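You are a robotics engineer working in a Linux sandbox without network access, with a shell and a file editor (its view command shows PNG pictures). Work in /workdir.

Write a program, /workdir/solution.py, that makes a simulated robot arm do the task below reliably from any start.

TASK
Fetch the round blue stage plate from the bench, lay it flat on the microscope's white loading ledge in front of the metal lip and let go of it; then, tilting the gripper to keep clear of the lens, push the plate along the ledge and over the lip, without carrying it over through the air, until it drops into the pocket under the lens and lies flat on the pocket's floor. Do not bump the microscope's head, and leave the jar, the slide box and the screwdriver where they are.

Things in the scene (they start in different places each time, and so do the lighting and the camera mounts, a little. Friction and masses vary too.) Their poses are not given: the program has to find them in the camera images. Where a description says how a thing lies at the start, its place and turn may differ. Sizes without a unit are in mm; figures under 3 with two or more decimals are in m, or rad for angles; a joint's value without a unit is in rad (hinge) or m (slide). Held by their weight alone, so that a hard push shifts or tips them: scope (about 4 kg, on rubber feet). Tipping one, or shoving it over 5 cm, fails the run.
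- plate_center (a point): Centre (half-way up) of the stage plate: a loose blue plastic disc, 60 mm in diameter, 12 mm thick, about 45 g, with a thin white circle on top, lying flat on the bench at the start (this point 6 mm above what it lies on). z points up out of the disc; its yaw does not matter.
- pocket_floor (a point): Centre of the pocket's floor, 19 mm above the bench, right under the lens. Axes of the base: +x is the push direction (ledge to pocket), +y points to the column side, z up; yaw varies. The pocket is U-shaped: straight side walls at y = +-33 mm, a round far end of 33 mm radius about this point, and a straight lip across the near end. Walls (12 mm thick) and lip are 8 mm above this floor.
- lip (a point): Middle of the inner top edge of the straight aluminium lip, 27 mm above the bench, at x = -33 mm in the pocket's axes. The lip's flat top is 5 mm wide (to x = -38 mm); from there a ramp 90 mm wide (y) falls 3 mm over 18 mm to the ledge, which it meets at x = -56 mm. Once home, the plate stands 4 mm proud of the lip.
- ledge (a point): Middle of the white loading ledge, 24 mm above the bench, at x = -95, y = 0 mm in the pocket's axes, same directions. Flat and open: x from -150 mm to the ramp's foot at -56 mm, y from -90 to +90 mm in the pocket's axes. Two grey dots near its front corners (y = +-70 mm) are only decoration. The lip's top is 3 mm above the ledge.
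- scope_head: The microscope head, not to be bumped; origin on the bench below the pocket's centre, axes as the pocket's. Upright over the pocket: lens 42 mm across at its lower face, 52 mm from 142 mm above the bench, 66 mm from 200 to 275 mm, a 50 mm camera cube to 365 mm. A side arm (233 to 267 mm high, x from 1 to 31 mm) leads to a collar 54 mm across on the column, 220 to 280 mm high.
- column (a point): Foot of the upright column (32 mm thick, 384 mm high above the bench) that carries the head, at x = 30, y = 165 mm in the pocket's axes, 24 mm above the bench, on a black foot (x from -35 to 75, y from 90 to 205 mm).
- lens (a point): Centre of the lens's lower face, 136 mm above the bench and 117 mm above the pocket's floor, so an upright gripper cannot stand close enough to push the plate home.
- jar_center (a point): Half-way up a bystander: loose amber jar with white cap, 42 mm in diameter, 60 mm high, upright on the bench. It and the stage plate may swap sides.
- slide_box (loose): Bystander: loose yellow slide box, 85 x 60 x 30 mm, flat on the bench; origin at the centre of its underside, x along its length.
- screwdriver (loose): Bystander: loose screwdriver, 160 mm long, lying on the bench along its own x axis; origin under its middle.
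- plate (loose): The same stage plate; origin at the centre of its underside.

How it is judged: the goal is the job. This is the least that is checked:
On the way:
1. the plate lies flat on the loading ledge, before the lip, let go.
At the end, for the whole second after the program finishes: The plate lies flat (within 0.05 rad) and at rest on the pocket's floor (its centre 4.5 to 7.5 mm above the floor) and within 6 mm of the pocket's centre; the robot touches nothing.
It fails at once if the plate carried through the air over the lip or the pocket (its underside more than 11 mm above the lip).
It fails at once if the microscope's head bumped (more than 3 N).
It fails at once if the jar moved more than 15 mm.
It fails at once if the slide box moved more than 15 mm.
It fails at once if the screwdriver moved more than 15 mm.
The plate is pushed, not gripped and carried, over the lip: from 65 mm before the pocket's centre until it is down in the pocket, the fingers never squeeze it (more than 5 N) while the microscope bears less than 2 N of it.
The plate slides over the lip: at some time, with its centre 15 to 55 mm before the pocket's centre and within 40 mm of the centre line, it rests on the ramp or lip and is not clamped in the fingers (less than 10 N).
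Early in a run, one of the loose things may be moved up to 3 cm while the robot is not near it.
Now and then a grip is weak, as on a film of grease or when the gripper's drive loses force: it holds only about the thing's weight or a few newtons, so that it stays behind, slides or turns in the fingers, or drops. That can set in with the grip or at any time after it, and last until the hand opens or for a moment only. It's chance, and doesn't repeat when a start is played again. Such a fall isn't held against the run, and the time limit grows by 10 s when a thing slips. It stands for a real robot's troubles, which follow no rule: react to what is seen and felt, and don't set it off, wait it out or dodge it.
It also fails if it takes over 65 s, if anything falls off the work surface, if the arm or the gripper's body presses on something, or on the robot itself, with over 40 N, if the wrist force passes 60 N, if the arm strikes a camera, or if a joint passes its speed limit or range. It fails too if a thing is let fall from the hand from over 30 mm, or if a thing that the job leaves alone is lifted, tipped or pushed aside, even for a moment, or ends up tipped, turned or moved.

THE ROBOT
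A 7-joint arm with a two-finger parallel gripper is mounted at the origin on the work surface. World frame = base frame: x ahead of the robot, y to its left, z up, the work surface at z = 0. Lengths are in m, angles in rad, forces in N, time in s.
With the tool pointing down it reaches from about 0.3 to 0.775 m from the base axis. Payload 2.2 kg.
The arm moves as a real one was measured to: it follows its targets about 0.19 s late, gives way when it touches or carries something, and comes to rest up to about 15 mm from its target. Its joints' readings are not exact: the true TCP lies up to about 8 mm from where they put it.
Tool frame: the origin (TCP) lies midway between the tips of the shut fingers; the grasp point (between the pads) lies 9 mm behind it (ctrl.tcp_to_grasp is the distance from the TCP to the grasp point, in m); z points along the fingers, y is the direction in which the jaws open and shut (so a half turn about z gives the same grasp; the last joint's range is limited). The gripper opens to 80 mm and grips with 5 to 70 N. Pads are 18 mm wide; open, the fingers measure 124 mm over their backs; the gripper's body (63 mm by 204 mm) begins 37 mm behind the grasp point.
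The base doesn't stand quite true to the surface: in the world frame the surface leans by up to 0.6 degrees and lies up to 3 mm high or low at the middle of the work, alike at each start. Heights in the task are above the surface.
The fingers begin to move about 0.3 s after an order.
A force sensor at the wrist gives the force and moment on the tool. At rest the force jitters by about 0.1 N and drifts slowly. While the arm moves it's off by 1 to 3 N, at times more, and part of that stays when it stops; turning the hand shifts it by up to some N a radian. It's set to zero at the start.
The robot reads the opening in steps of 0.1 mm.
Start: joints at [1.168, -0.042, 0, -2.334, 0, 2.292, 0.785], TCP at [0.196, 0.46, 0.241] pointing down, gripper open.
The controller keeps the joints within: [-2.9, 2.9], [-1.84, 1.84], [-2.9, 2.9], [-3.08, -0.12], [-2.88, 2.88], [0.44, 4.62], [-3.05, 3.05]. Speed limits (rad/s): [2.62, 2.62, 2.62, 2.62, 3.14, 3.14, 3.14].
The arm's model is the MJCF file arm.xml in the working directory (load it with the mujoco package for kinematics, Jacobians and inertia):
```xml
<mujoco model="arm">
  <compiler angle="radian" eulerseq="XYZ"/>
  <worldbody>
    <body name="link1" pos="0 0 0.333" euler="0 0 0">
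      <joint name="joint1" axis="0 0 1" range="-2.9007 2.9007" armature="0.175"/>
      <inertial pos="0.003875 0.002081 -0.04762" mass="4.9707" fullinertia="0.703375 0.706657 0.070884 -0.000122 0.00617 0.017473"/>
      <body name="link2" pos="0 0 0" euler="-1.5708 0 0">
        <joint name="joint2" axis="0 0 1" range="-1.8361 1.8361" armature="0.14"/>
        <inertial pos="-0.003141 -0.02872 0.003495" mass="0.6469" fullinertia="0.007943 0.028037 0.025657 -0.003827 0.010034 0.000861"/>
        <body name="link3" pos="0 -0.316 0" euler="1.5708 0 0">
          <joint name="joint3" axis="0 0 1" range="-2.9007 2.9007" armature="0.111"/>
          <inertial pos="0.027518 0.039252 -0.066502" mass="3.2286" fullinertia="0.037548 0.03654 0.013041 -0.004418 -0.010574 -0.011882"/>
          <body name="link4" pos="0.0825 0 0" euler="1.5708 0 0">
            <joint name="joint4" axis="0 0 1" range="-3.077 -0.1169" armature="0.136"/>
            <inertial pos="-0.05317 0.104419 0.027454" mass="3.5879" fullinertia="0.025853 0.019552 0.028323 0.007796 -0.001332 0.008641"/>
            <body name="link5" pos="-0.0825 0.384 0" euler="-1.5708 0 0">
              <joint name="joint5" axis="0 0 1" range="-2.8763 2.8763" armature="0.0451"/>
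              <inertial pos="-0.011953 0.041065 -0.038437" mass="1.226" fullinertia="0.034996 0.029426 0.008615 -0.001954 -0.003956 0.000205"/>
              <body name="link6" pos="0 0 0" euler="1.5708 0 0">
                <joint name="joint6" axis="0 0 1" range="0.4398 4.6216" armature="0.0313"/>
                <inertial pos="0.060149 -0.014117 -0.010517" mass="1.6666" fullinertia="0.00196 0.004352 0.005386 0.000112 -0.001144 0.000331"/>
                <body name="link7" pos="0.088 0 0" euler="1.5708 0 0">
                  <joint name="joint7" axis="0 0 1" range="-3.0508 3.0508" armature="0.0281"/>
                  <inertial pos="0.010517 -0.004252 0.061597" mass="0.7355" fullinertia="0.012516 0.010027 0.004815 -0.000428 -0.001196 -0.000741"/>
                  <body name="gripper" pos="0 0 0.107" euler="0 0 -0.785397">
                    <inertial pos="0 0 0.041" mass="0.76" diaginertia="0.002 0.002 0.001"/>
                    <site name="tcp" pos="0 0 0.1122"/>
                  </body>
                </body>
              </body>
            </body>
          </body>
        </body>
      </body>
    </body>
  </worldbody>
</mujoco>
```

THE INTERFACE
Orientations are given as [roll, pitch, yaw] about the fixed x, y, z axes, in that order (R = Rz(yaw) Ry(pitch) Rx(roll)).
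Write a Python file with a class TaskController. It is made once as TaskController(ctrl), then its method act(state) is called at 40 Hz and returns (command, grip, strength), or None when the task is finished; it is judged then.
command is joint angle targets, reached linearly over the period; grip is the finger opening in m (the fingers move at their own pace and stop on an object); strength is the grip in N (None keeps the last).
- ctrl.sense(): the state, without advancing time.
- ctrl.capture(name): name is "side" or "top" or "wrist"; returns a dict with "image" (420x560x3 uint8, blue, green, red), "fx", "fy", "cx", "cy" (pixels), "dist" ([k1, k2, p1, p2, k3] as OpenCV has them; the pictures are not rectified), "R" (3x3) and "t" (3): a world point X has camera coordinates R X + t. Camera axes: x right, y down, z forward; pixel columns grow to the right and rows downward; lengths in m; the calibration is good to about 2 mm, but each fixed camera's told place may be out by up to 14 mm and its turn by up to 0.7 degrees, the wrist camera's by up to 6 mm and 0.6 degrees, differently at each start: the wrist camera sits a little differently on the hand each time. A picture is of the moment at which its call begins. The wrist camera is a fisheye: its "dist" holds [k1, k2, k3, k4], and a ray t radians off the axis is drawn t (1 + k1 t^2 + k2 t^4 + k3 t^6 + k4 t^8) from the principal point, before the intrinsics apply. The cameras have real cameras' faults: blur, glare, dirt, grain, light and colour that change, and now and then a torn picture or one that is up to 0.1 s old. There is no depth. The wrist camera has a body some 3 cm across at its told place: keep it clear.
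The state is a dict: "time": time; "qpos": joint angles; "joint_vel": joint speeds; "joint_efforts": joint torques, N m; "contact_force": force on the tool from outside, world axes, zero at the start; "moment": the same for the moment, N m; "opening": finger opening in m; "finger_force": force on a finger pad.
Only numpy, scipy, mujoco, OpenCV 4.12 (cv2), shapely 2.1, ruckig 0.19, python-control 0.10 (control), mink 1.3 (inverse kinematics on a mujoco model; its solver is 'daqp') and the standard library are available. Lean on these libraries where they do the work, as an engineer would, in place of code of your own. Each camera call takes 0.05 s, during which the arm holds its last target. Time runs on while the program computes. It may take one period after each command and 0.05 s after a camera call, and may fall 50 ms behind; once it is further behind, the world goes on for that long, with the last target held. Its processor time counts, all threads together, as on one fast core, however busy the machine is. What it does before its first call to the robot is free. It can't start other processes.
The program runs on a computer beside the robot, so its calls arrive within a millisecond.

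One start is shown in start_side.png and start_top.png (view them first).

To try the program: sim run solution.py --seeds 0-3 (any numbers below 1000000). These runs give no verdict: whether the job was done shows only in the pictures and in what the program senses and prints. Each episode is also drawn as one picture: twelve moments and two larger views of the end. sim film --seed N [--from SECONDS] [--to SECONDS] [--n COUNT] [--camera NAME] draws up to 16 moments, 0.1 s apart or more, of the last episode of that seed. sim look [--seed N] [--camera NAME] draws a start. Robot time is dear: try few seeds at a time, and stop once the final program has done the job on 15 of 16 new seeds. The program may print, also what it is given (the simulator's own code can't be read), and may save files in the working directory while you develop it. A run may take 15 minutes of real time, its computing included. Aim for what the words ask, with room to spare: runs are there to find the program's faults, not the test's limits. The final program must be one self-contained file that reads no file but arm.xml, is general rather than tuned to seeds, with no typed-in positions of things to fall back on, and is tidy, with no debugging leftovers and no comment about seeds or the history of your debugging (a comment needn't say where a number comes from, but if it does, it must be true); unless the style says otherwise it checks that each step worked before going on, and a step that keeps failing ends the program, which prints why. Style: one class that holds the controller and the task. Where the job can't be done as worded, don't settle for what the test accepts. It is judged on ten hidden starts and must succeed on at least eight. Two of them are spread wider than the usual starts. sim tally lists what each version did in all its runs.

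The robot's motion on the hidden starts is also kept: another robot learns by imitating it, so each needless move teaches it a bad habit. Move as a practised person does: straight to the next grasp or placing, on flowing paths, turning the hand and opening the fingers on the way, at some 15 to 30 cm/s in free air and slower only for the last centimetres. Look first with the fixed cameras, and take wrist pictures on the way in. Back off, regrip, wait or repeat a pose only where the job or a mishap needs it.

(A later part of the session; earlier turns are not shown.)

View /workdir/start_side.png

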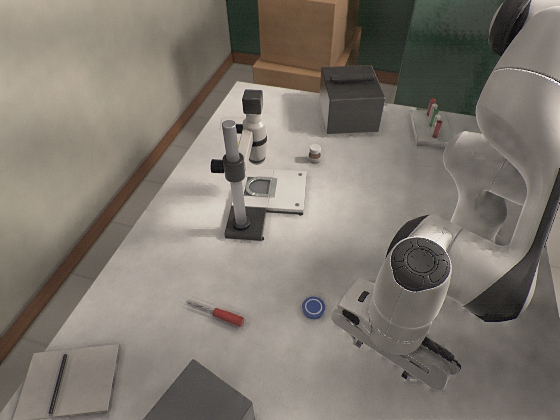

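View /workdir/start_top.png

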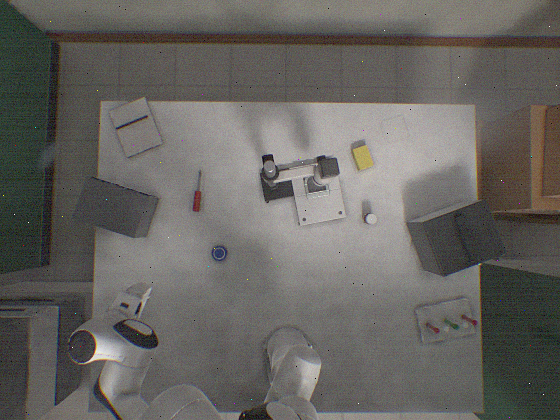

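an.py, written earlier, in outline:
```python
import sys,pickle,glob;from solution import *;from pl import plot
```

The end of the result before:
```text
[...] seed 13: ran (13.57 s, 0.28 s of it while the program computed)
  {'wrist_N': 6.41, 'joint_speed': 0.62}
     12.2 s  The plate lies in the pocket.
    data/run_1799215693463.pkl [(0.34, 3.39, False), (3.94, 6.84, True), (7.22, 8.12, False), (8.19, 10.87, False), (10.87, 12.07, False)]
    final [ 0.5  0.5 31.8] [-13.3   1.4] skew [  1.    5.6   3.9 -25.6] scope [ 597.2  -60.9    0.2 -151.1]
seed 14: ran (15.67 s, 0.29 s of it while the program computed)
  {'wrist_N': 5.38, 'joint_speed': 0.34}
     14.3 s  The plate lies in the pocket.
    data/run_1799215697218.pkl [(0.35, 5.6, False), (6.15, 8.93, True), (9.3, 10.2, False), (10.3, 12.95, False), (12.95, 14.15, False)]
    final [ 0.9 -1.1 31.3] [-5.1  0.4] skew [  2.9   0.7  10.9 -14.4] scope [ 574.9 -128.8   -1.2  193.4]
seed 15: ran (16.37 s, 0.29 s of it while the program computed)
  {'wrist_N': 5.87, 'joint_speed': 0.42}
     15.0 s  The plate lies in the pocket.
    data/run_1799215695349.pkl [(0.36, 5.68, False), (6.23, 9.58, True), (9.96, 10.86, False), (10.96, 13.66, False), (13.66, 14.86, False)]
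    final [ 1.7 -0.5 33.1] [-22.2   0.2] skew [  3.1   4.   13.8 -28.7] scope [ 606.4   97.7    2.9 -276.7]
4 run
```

```bash
cd /workdir; python an.py data/run_1799215697218.pkl 2 15 | cut -c1-190;  python an.py data/run_1799215694530.pkl 0 15 | tail -n +14| cut -c1-110
```

View /workdir/z.png

```text
3.17 0.029 both tcp [-244.1   50.5  170.4] S 0 [ 591.9 -117.7   -0.   222.4    0.     0.     0.     0. ] P 0 None 
3.45 0.034 both tcp [-249.8   -4.   159.3] S 1 [ 592.9 -130.3   -0.1  218.4    1.    -0.3   -2.   -36.1] P 1 [-295.4 -217.3    7.3] [-14.9  14.5] 1 
3.73 0.028 both tcp [-266.   -80.1  142.6] S 1 [ 592.6 -131.5   -1.4  215.3    0.8   -0.5    0.8  -31.9] P 1 [-289.7 -219.1    8.5] [-6.7 29.1] 1 
4.00 0.026 both tcp [-280.3 -152.3  117.3] S 0 [ 592.6 -131.5   -1.4  215.3    0.8   -0.5    0.8  -31.9] P 1 [-289.9 -219.     8.3] [-13.6  30.8] 1 
4.28 0.020 both tcp [-274.1 -209.5   83.1] S 0 [ 585.6 -135.    -5.3  182.2    6.5    5.9    7.7    7. ] P 1 [-275.4 -224.7   14.2] [-11.   -3.2] 1 
4.45 0.017 both tcp [-276.4 -222.7   55. ] S 0 [ 585.7 -134.5   -4.8  182.8    6.2    5.7    7.2    6.3] P 1 [-276.  -224.9   13.8] [-5.3 -1.6] 1 
4.62 0.008 both tcp [-277.4 -225.9   35.8] S 0 [ 585.7 -134.5   -4.8  182.8    6.2    5.7    7.2    6.3] P 1 [-276.2 -225.2   13.3] [-10.   17.8] 1 
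4.80 0.009 both tcp [-277.5 -225.8   23.4] S 0 [ 585.7 -134.5   -4.8  182.8    6.2    5.7    7.2    6.3] P 1 [-276.2 -224.7   13.7] [-5.9  0.5] 1 
6.67 0.017 load tcp [-266.4 -216.8   35.1] S 0 [ 585.7 -134.5   -4.8  182.8    6.2    5.7    7.2    6.3] P 0 [-266.3 -216.4   44.4] [-6.7 -0.8] 1 [ 0.2  0.1 -9.3]
6.85 0.016 load tcp [-250.5 -194.3   53.5] S 0 [ 585.2 -133.8   -5.1  183.3    6.2    5.9    7.4    5.5] P 0 [-250.4 -193.9   62.7] [-2.7  0.1] 1 [ 0.2  0.2 -9.2]
7.03 0.017 load tcp [-226.  -162.4   61.8] S 0 [ 584.3 -133.2   -5.8  184.5    6.     6.8    6.5    4.2] P 0 [-226.  -162.1   71.1] [-1.8 -6.9] 1 [ 0.3  0.2 -9.2]
7.20 0.026 load tcp [-198.3 -128.9   64.2] S 1 [ 581.3 -134.6   -4.   185.5    7.1   10.9    2.6    6.8] P 0 [-198.5 -128.6   73.6] [ 2.3 -7.8] 1 [ 0.3  0.2 -9.3]
7.38 0.025 load tcp [-176.4  -99.5   64.6] S 1 [ 579.6 -133.4   -3.8  187.4    7.    13.     3.9    3.9] P 0 [-176.5  -99.3   73.8] [-0.  -8.4] 1 [ 0.2  0.1 -9.2]
7.55 0.025 load tcp [-155.1  -70.2   64.2] S 0 [ 579.1 -132.5   -3.4  188.5    6.9   12.3    4.7    3. ] P 0 [-155.3  -70.    73.4] [  2.2 -14.8] 1 [ 0.2  0.1 -9.2]
7.72 0.026 load tcp [-137.2  -45.5   61.4] S 0 [ 578.1 -131.3   -3.   190.3    6.6   11.7    5.9    0.9] P 0 [-137.3  -45.3   70.6] [  5.7 -13.8] 1 [ 0.2  0.1 -9.1]
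7.90 0.022 load tcp [-121.5  -25.7   56.5] S 1 [ 576.4 -130.7   -2.   190.8    6.2   12.     9.3   -3.9] P 0 [-121.7  -25.5   65.7] [ 10.2 -12.7] 1 [ 0.3  0.1 -9.2]
8.07 0.023 load tcp [-110.2   -9.3   49.5] S 1 [ 576.  -130.2   -1.8  191.7    6.2   11.2    9.6   -4.9] P 0 [-110.5   -9.1   58.8] [13.7 -7.9] 1 [ 0.4  0.2 -9.3]
8.25 0.023 load tcp [-105.7   -1.7   38.3] S 1 [ 575.8 -129.6   -1.7  192.3    6.5   10.3   10.    -5.7] P 0 [-106.    -1.5   47.5] [ 8.  -4.2] 1 [ 0.3  0.2 -9.2]
9.35 0.022 both tcp [-104.1    0.2   23.3] S 1 [ 575.8 -129.3   -1.8  192.4    6.2    9.1    9.4   -5.5] P 1 [-105.3    0.1   36. ] [ 5.3 12.9] 1 
9.53 0.019 both tcp [-103.2    0.8   23.7] S 1 [ 575.7 -129.2   -1.9  192.6    6.1    8.6    9.2   -5.5] P 1 [-105.3    0.1   35.9] [ 3.2 10.8] 1 
9.70 0.022 both tcp [-113.3   -0.7   24. ] S 1 [ 575.7 -129.2   -2.   192.3    5.7    8.2    8.9   -5.5] P 1 [-104.3   -0.3   35.8] [-4.7  8.5] 1 
9.88 0.020 both tcp [-134.1    0.2   25.8] S 0 [ 575.7 -129.2   -2.   192.3    5.7    8.2    8.9   -5.5] P 1 [-103.9   -1.2   35.9] [-6.2 14.6] 1 
10.05 0.020 both tcp [-143.8    0.6   28.6] S 0 [ 575.7 -129.2   -2.   192.3    5.7    8.2    8.9   -5.5] P 1 [-105.1   -1.5   36.3] [ 0.4 10.6] 1 
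10.35 0.016 scope tcp [-146.8    1.5   29.6] S 1 [ 575.4 -130.1   -1.8  192.1    3.7    5.4    8.8   -7.5] P 0 None 
10.53 0.017 scope tcp [-146.5    1.2   29.7] S 1 [ 575.5 -130.2   -1.8  191.3    2.8    4.7    8.7   -7.3] P 0 None 
10.70 0.014 scope tcp [-139.3   -2.5   30.2] S 1 [ 575.3 -130.1   -1.8  190.9    2.3    4.4    8.6   -7.1] P 0 None 
10.88 0.015 scope tcp [-130.1   -1.7   30.1] S 1 [ 575.1 -130.    -1.8  190.9    2.2    4.4    8.6   -7.1] P 0 None 
11.05 0.014 scope tcp [-121.1   -1.5   30.6] S 1 [ 575.  -129.8   -1.8  191.3    2.2    4.3    8.6   -7.6] P 0 None 
11.22 0.014 scope tcp [-112.4   -1.5   30.9] S 1 [ 574.9 -129.6   -1.8  191.6    2.2    4.2    8.7   -8. ] P 0 None 
11.40 0.016 scope tcp [-103.4   -1.    31.2] S 1 [ 574.8 -129.4   -1.8  192.     2.3    4.     8.7   -8.7] P 0 None 
11.57 0.014 scope tcp [-94.4  -0.8  31.7] S 1 [ 574.6 -129.2   -1.9  192.4    2.5    3.6    8.9   -9.4] P 0 None 
11.75 0.013 scope tcp [-85.7  -0.5  32.1] S 1 [ 574.5 -129.    -2.   192.9    2.7    3.     9.1  -10.5] P 0 None 
11.93 0.014 scope tcp [-76.9  -0.6  32.6] S 1 [ 574.5 -128.6   -2.   193.4    2.8    2.7    9.1  -11.1] P 0 None 
12.10 0.012 scope tcp [-68.1  -0.4  32.8] S 1 [ 574.4 -128.6   -2.   193.5    3.     2.     9.1  -11.9] P 0 None 
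12.28 0.016 scope tcp [-59.4  -0.3  32.8] S 1 [ 574.2 -128.4   -1.9  194.     3.     1.7    9.   -12.5] P 0 None 
12.45 0.010 scope tcp [-49.2  -0.6  34.8] S 0 [ 574.2 -128.3   -2.   194.2    3.1    1.6    9.3  -12.7] P 0 None 
12.62 0.009 scope tcp [-39.6   0.1  35.6] S 0 [ 574.2 -128.2   -2.1  194.2    3.1    1.5    9.5  -12.9] P 0 None 
12.80 0.007 scope tcp [-32.    0.2  34.3] S 0 [ 574.2 -128.2   -2.1  194.2    3.1    1.6    9.5  -12.9] P 0 None 
14.20 0.024 both tcp [-105.7    0.8   74.7] S 1 [ 574.9 -128.8   -1.3  193.5    3.     0.7   10.9  -14.2] P 1 [ 1.  -1.2 31.2] [-6.9  0.4] 1 
14.28 0.020 both tcp [-105.9    0.6   74.7] S 1 [ 574.9 -128.8   -1.2  193.4    2.9    0.7   10.9  -14.4] P 1 [ 0.8 -1.1 31.3] [-5.1  0.4] 1 
6.28 0.037 load tcp [-142.8  150.6   55.9] S 1 [ 575.5  111.5    6.2 -169.5    3.7   -2.    33.3  -70.9] P 0 [
6.45 0.028 load tcp [-136.6  108.9   58.9] S 1 [ 576.9  111.     2.6 -168.     2.4   -6.7   30.8  -67.1] P 0 [
6.72 0.025 load tcp [-114.5   40.8   61.2] S 1 [ 575.2  110.9    1.8 -171.2    3.2   -8.7   32.   -60.5] P 0 [
6.90 0.024 load tcp [-110.1   18.4   53.9] S 1 [ 574.7  110.9    1.9 -171.7    3.4   -8.7   33.   -58.5] P 0 [
7.08 0.025 load tcp [-106.4    2.4   43.6] S 1 [ 574.4  110.8    1.9 -172.3    3.4   -8.3   33.2  -58.1] P 0 [
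8.00 0.024 both tcp [-105.1   -0.9   27.9] S 1 [ 574.5  110.3    1.9 -172.5    3.3   -7.7   32.5  -58.4] P 1 [
8.18 0.024 both tcp [-105.2   -0.8   27.8] S 1 [ 574.3  110.3    1.8 -172.5    3.4   -7.4   32.3  -58.6] P 1 [
8.35 0.025 both tcp [-115.9   -1.6   27. ] S 1 [ 574.4  110.4    1.7 -172.8    3.2   -7.7   32.3  -58.4] P 1 [
8.53 0.022 both tcp [-135.7   -1.2   27.7] S 0 [ 574.4  110.4    1.7 -172.8    3.2   -7.7   32.3  -58.4] P 1 [
8.70 0.021 both tcp [-145.1   -0.9   29.6] S 0 [ 574.4  110.4    1.7 -172.8    3.2   -7.7   32.3  -58.4] P 1 [
8.97 0.017 scope tcp [-147.3   -2.    30.7] S 1 [ 573.3  111.1    1.1 -174.5    3.4   -6.6   30.   -56.3] P 0 
9.15 0.017 scope tcp [-147.1   -1.8   30.8] S 1 [ 573.5  111.2    1.  -174.9    3.1   -6.9   29.9  -56. ] P 0 
9.32 0.017 scope tcp [-140.3    1.3   30.7] S 1 [ 573.5  111.1    1.  -175.3    2.8   -7.1   30.   -55.7] P 0 
9.50 0.017 scope tcp [-131.4    1.    30.3] S 1 [ 573.4  110.8    1.1 -176.     2.6   -7.1   29.8  -54.9] P 0 
9.68 0.016 scope tcp [-122.5    1.3   30.5] S 1 [ 573.2  110.3    1.1 -177.4    2.1   -6.8   29.8  -53.1] P 0 
9.85 0.015 scope tcp [-113.4    1.4   30.8] S 1 [ 573.   110.     1.1 -178.6    1.5   -6.2   29.5  -51.3] P 0 
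10.03 0.016 scope tcp [-104.5    1.1   30.8] S 1 [ 572.8  109.7    1.3 -179.3    1.4   -5.8   29.   -50.2] P 0
10.20 0.015 scope tcp [-95.6   1.1  31.2] S 1 [ 572.7  109.3    1.4 -180.     1.3   -5.3   28.7  -49.1] P 0 No
10.38 0.014 scope tcp [-86.7   1.   31.8] S 1 [ 572.5  108.9    1.4 -180.7    1.2   -4.8   28.4  -48. ] P 0 No
10.55 0.014 scope tcp [-77.9   1.   32.3] S 1 [ 572.3  108.6    1.4 -181.3    1.2   -4.5   28.3  -47.1] P 0 No
10.72 0.016 scope tcp [-69.1   0.8  32.6] S 1 [ 572.2  108.3    1.5 -181.8    1.2   -4.1   28.1  -46.3] P 0 No
10.90 0.016 scope tcp [-60.5   0.6  32.7] S 1 [ 572.   108.     1.5 -182.4    1.2   -3.9   27.9  -45.7] P 0 No
11.07 0.009 scope tcp [-50.5   0.5  33.8] S 0 [ 571.8  107.9    1.6 -182.7    1.2   -3.9   27.3  -45.4] P 0 No
11.25 0.009 scope tcp [-40.2  -0.1  35.5] S 0 [ 571.7  107.8    1.7 -183.     1.2   -3.7   26.6  -45. ] P 0 No
11.43 0.008 scope tcp [-32.8  -0.1  34. ] S 0 [ 571.7  107.7    1.8 -183.1    1.2   -3.6   26.1  -44.8] P 0 No
12.85 0.023 both tcp [-105.8   -1.9   75.4] S 1 [ 572.6  109.1    2.3 -184.5    0.7   -2.6   26.9  -44.1] P 1 
12.93 0.019 both tcp [-105.9   -1.6   75.4] S 1 [ 572.6  109.1    2.2 -184.6    0.7   -2.6   26.9  -44.1] P 1
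```

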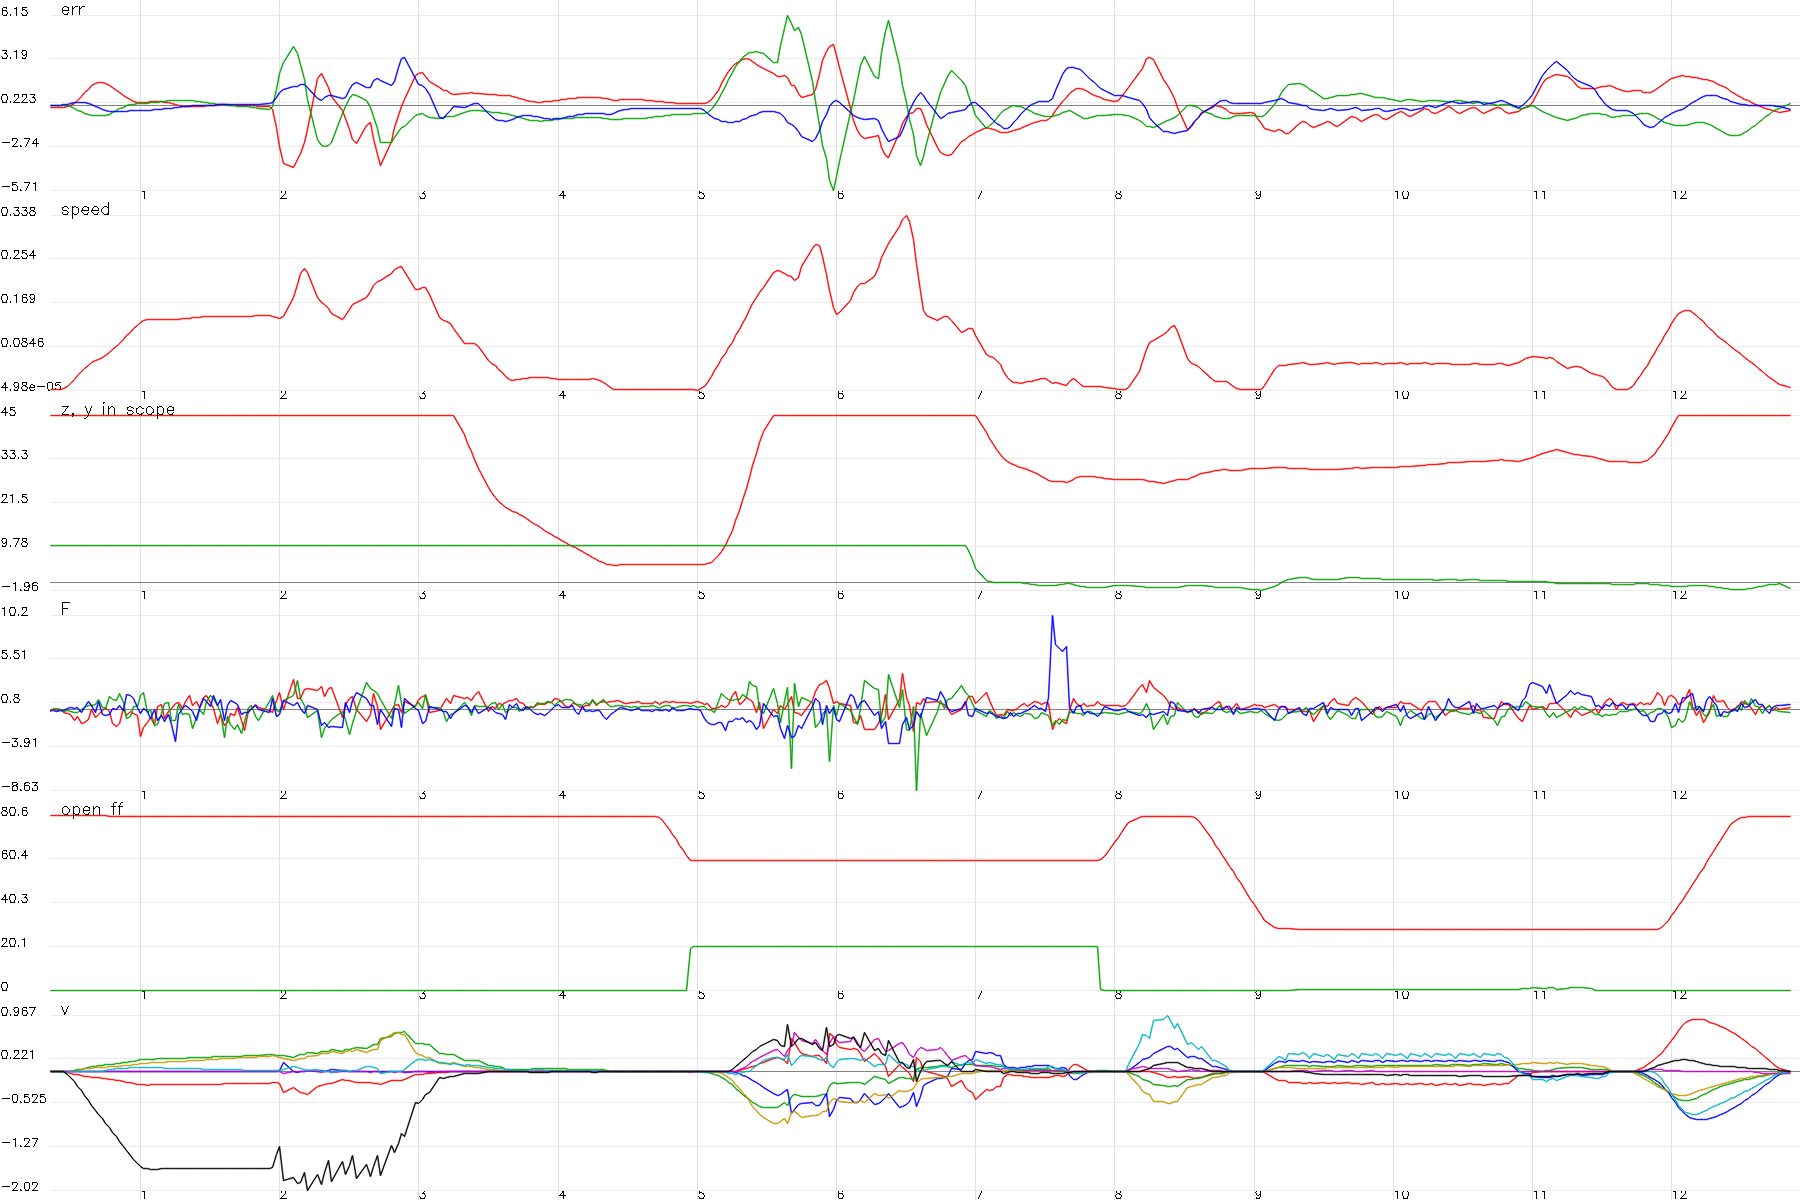

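```bash
cd /workdir; cat > pp.py <<'E'
from an import *
xs=np.arange(-140,-28,.5);A={k:[] for k in('z','zref','Fx','Fz','ff','y')}
for f in sys.argv[1:]:
    D=pickle.load(open(f,'rb'))
    if len(D['ev'])<5:continue
    t0,t1,_=D['ev'][-2];L=[l for l in D['log'] if t0<=l['st']['time']<=t1+.1]
    P=np.array([c.to_frame(l['scope'][:4],c.tool_pose(l['st']['qpos'])[0]) for l in L])*1e3
    Q=np.array([c.to_frame(l['scope'][:4],l['pose'][:3]) for l in L])*1e3
    F=np.array([c.to_frame(np.r_[0,0,0,l['scope'][3]],l['st']['contact_force']) for l in L]);F-=F[:30].mean(0)
    F=np.array([np.convolve(x,np.ones(3)/3,'same') for x in F.T]).T
    I=lambda y:np.interp(xs,np.maximum.accumulate(P[:,0]),y)
    A['z'].append(I(P[:,2]));A['zref'].append(np.interp(xs,Q[:,0],Q[:,2]));A['Fx'].append(I(F[:,0]));A['Fz'].append(I(F[:,2]));A['ff'].append(I([l['st']['finger_force'] for l in L]));A['y'].append(I(P[:,1]))
plot(xs/10,[(k,np.array(v).T) for k,v in A.items() if k!='zref'],'z.png')
E
python pp.py data/run_17992155[3-9]*.pkl data/run_17992156*.pkl; python - <<'E'
from an import *
o=[]
for f,ts in (('data/run_1799215697218.pkl',(4.28,12.1,12.28,12.45,12.62,12.8)),('data/run_1799215694530.pkl',(5.7,10.72,10.9,11.07,11.25,11.43))):
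  D=load(f);r=[]
  for t in ts:
    i=min([i for i in D['ims'] if 'w' in i],key=lambda i:abs(i['t']-t));im=i['view']['image']
    im=cv2.resize(im if t<6 else im[255:345,185:305],(480,360),interpolation=cv2.INTER_CUBIC)[::-1,::-1];r.append((255*(im/np.percentile(im,97)).clip(0,1)**.6).astype('u1'))
  o+=r
cv2.imwrite('r1.png',np.vstack([np.hstack(o[k:k+3]) for k in range(0,12,3)]))
E
```

View /workdir/z.png

View /workdir/r1.png

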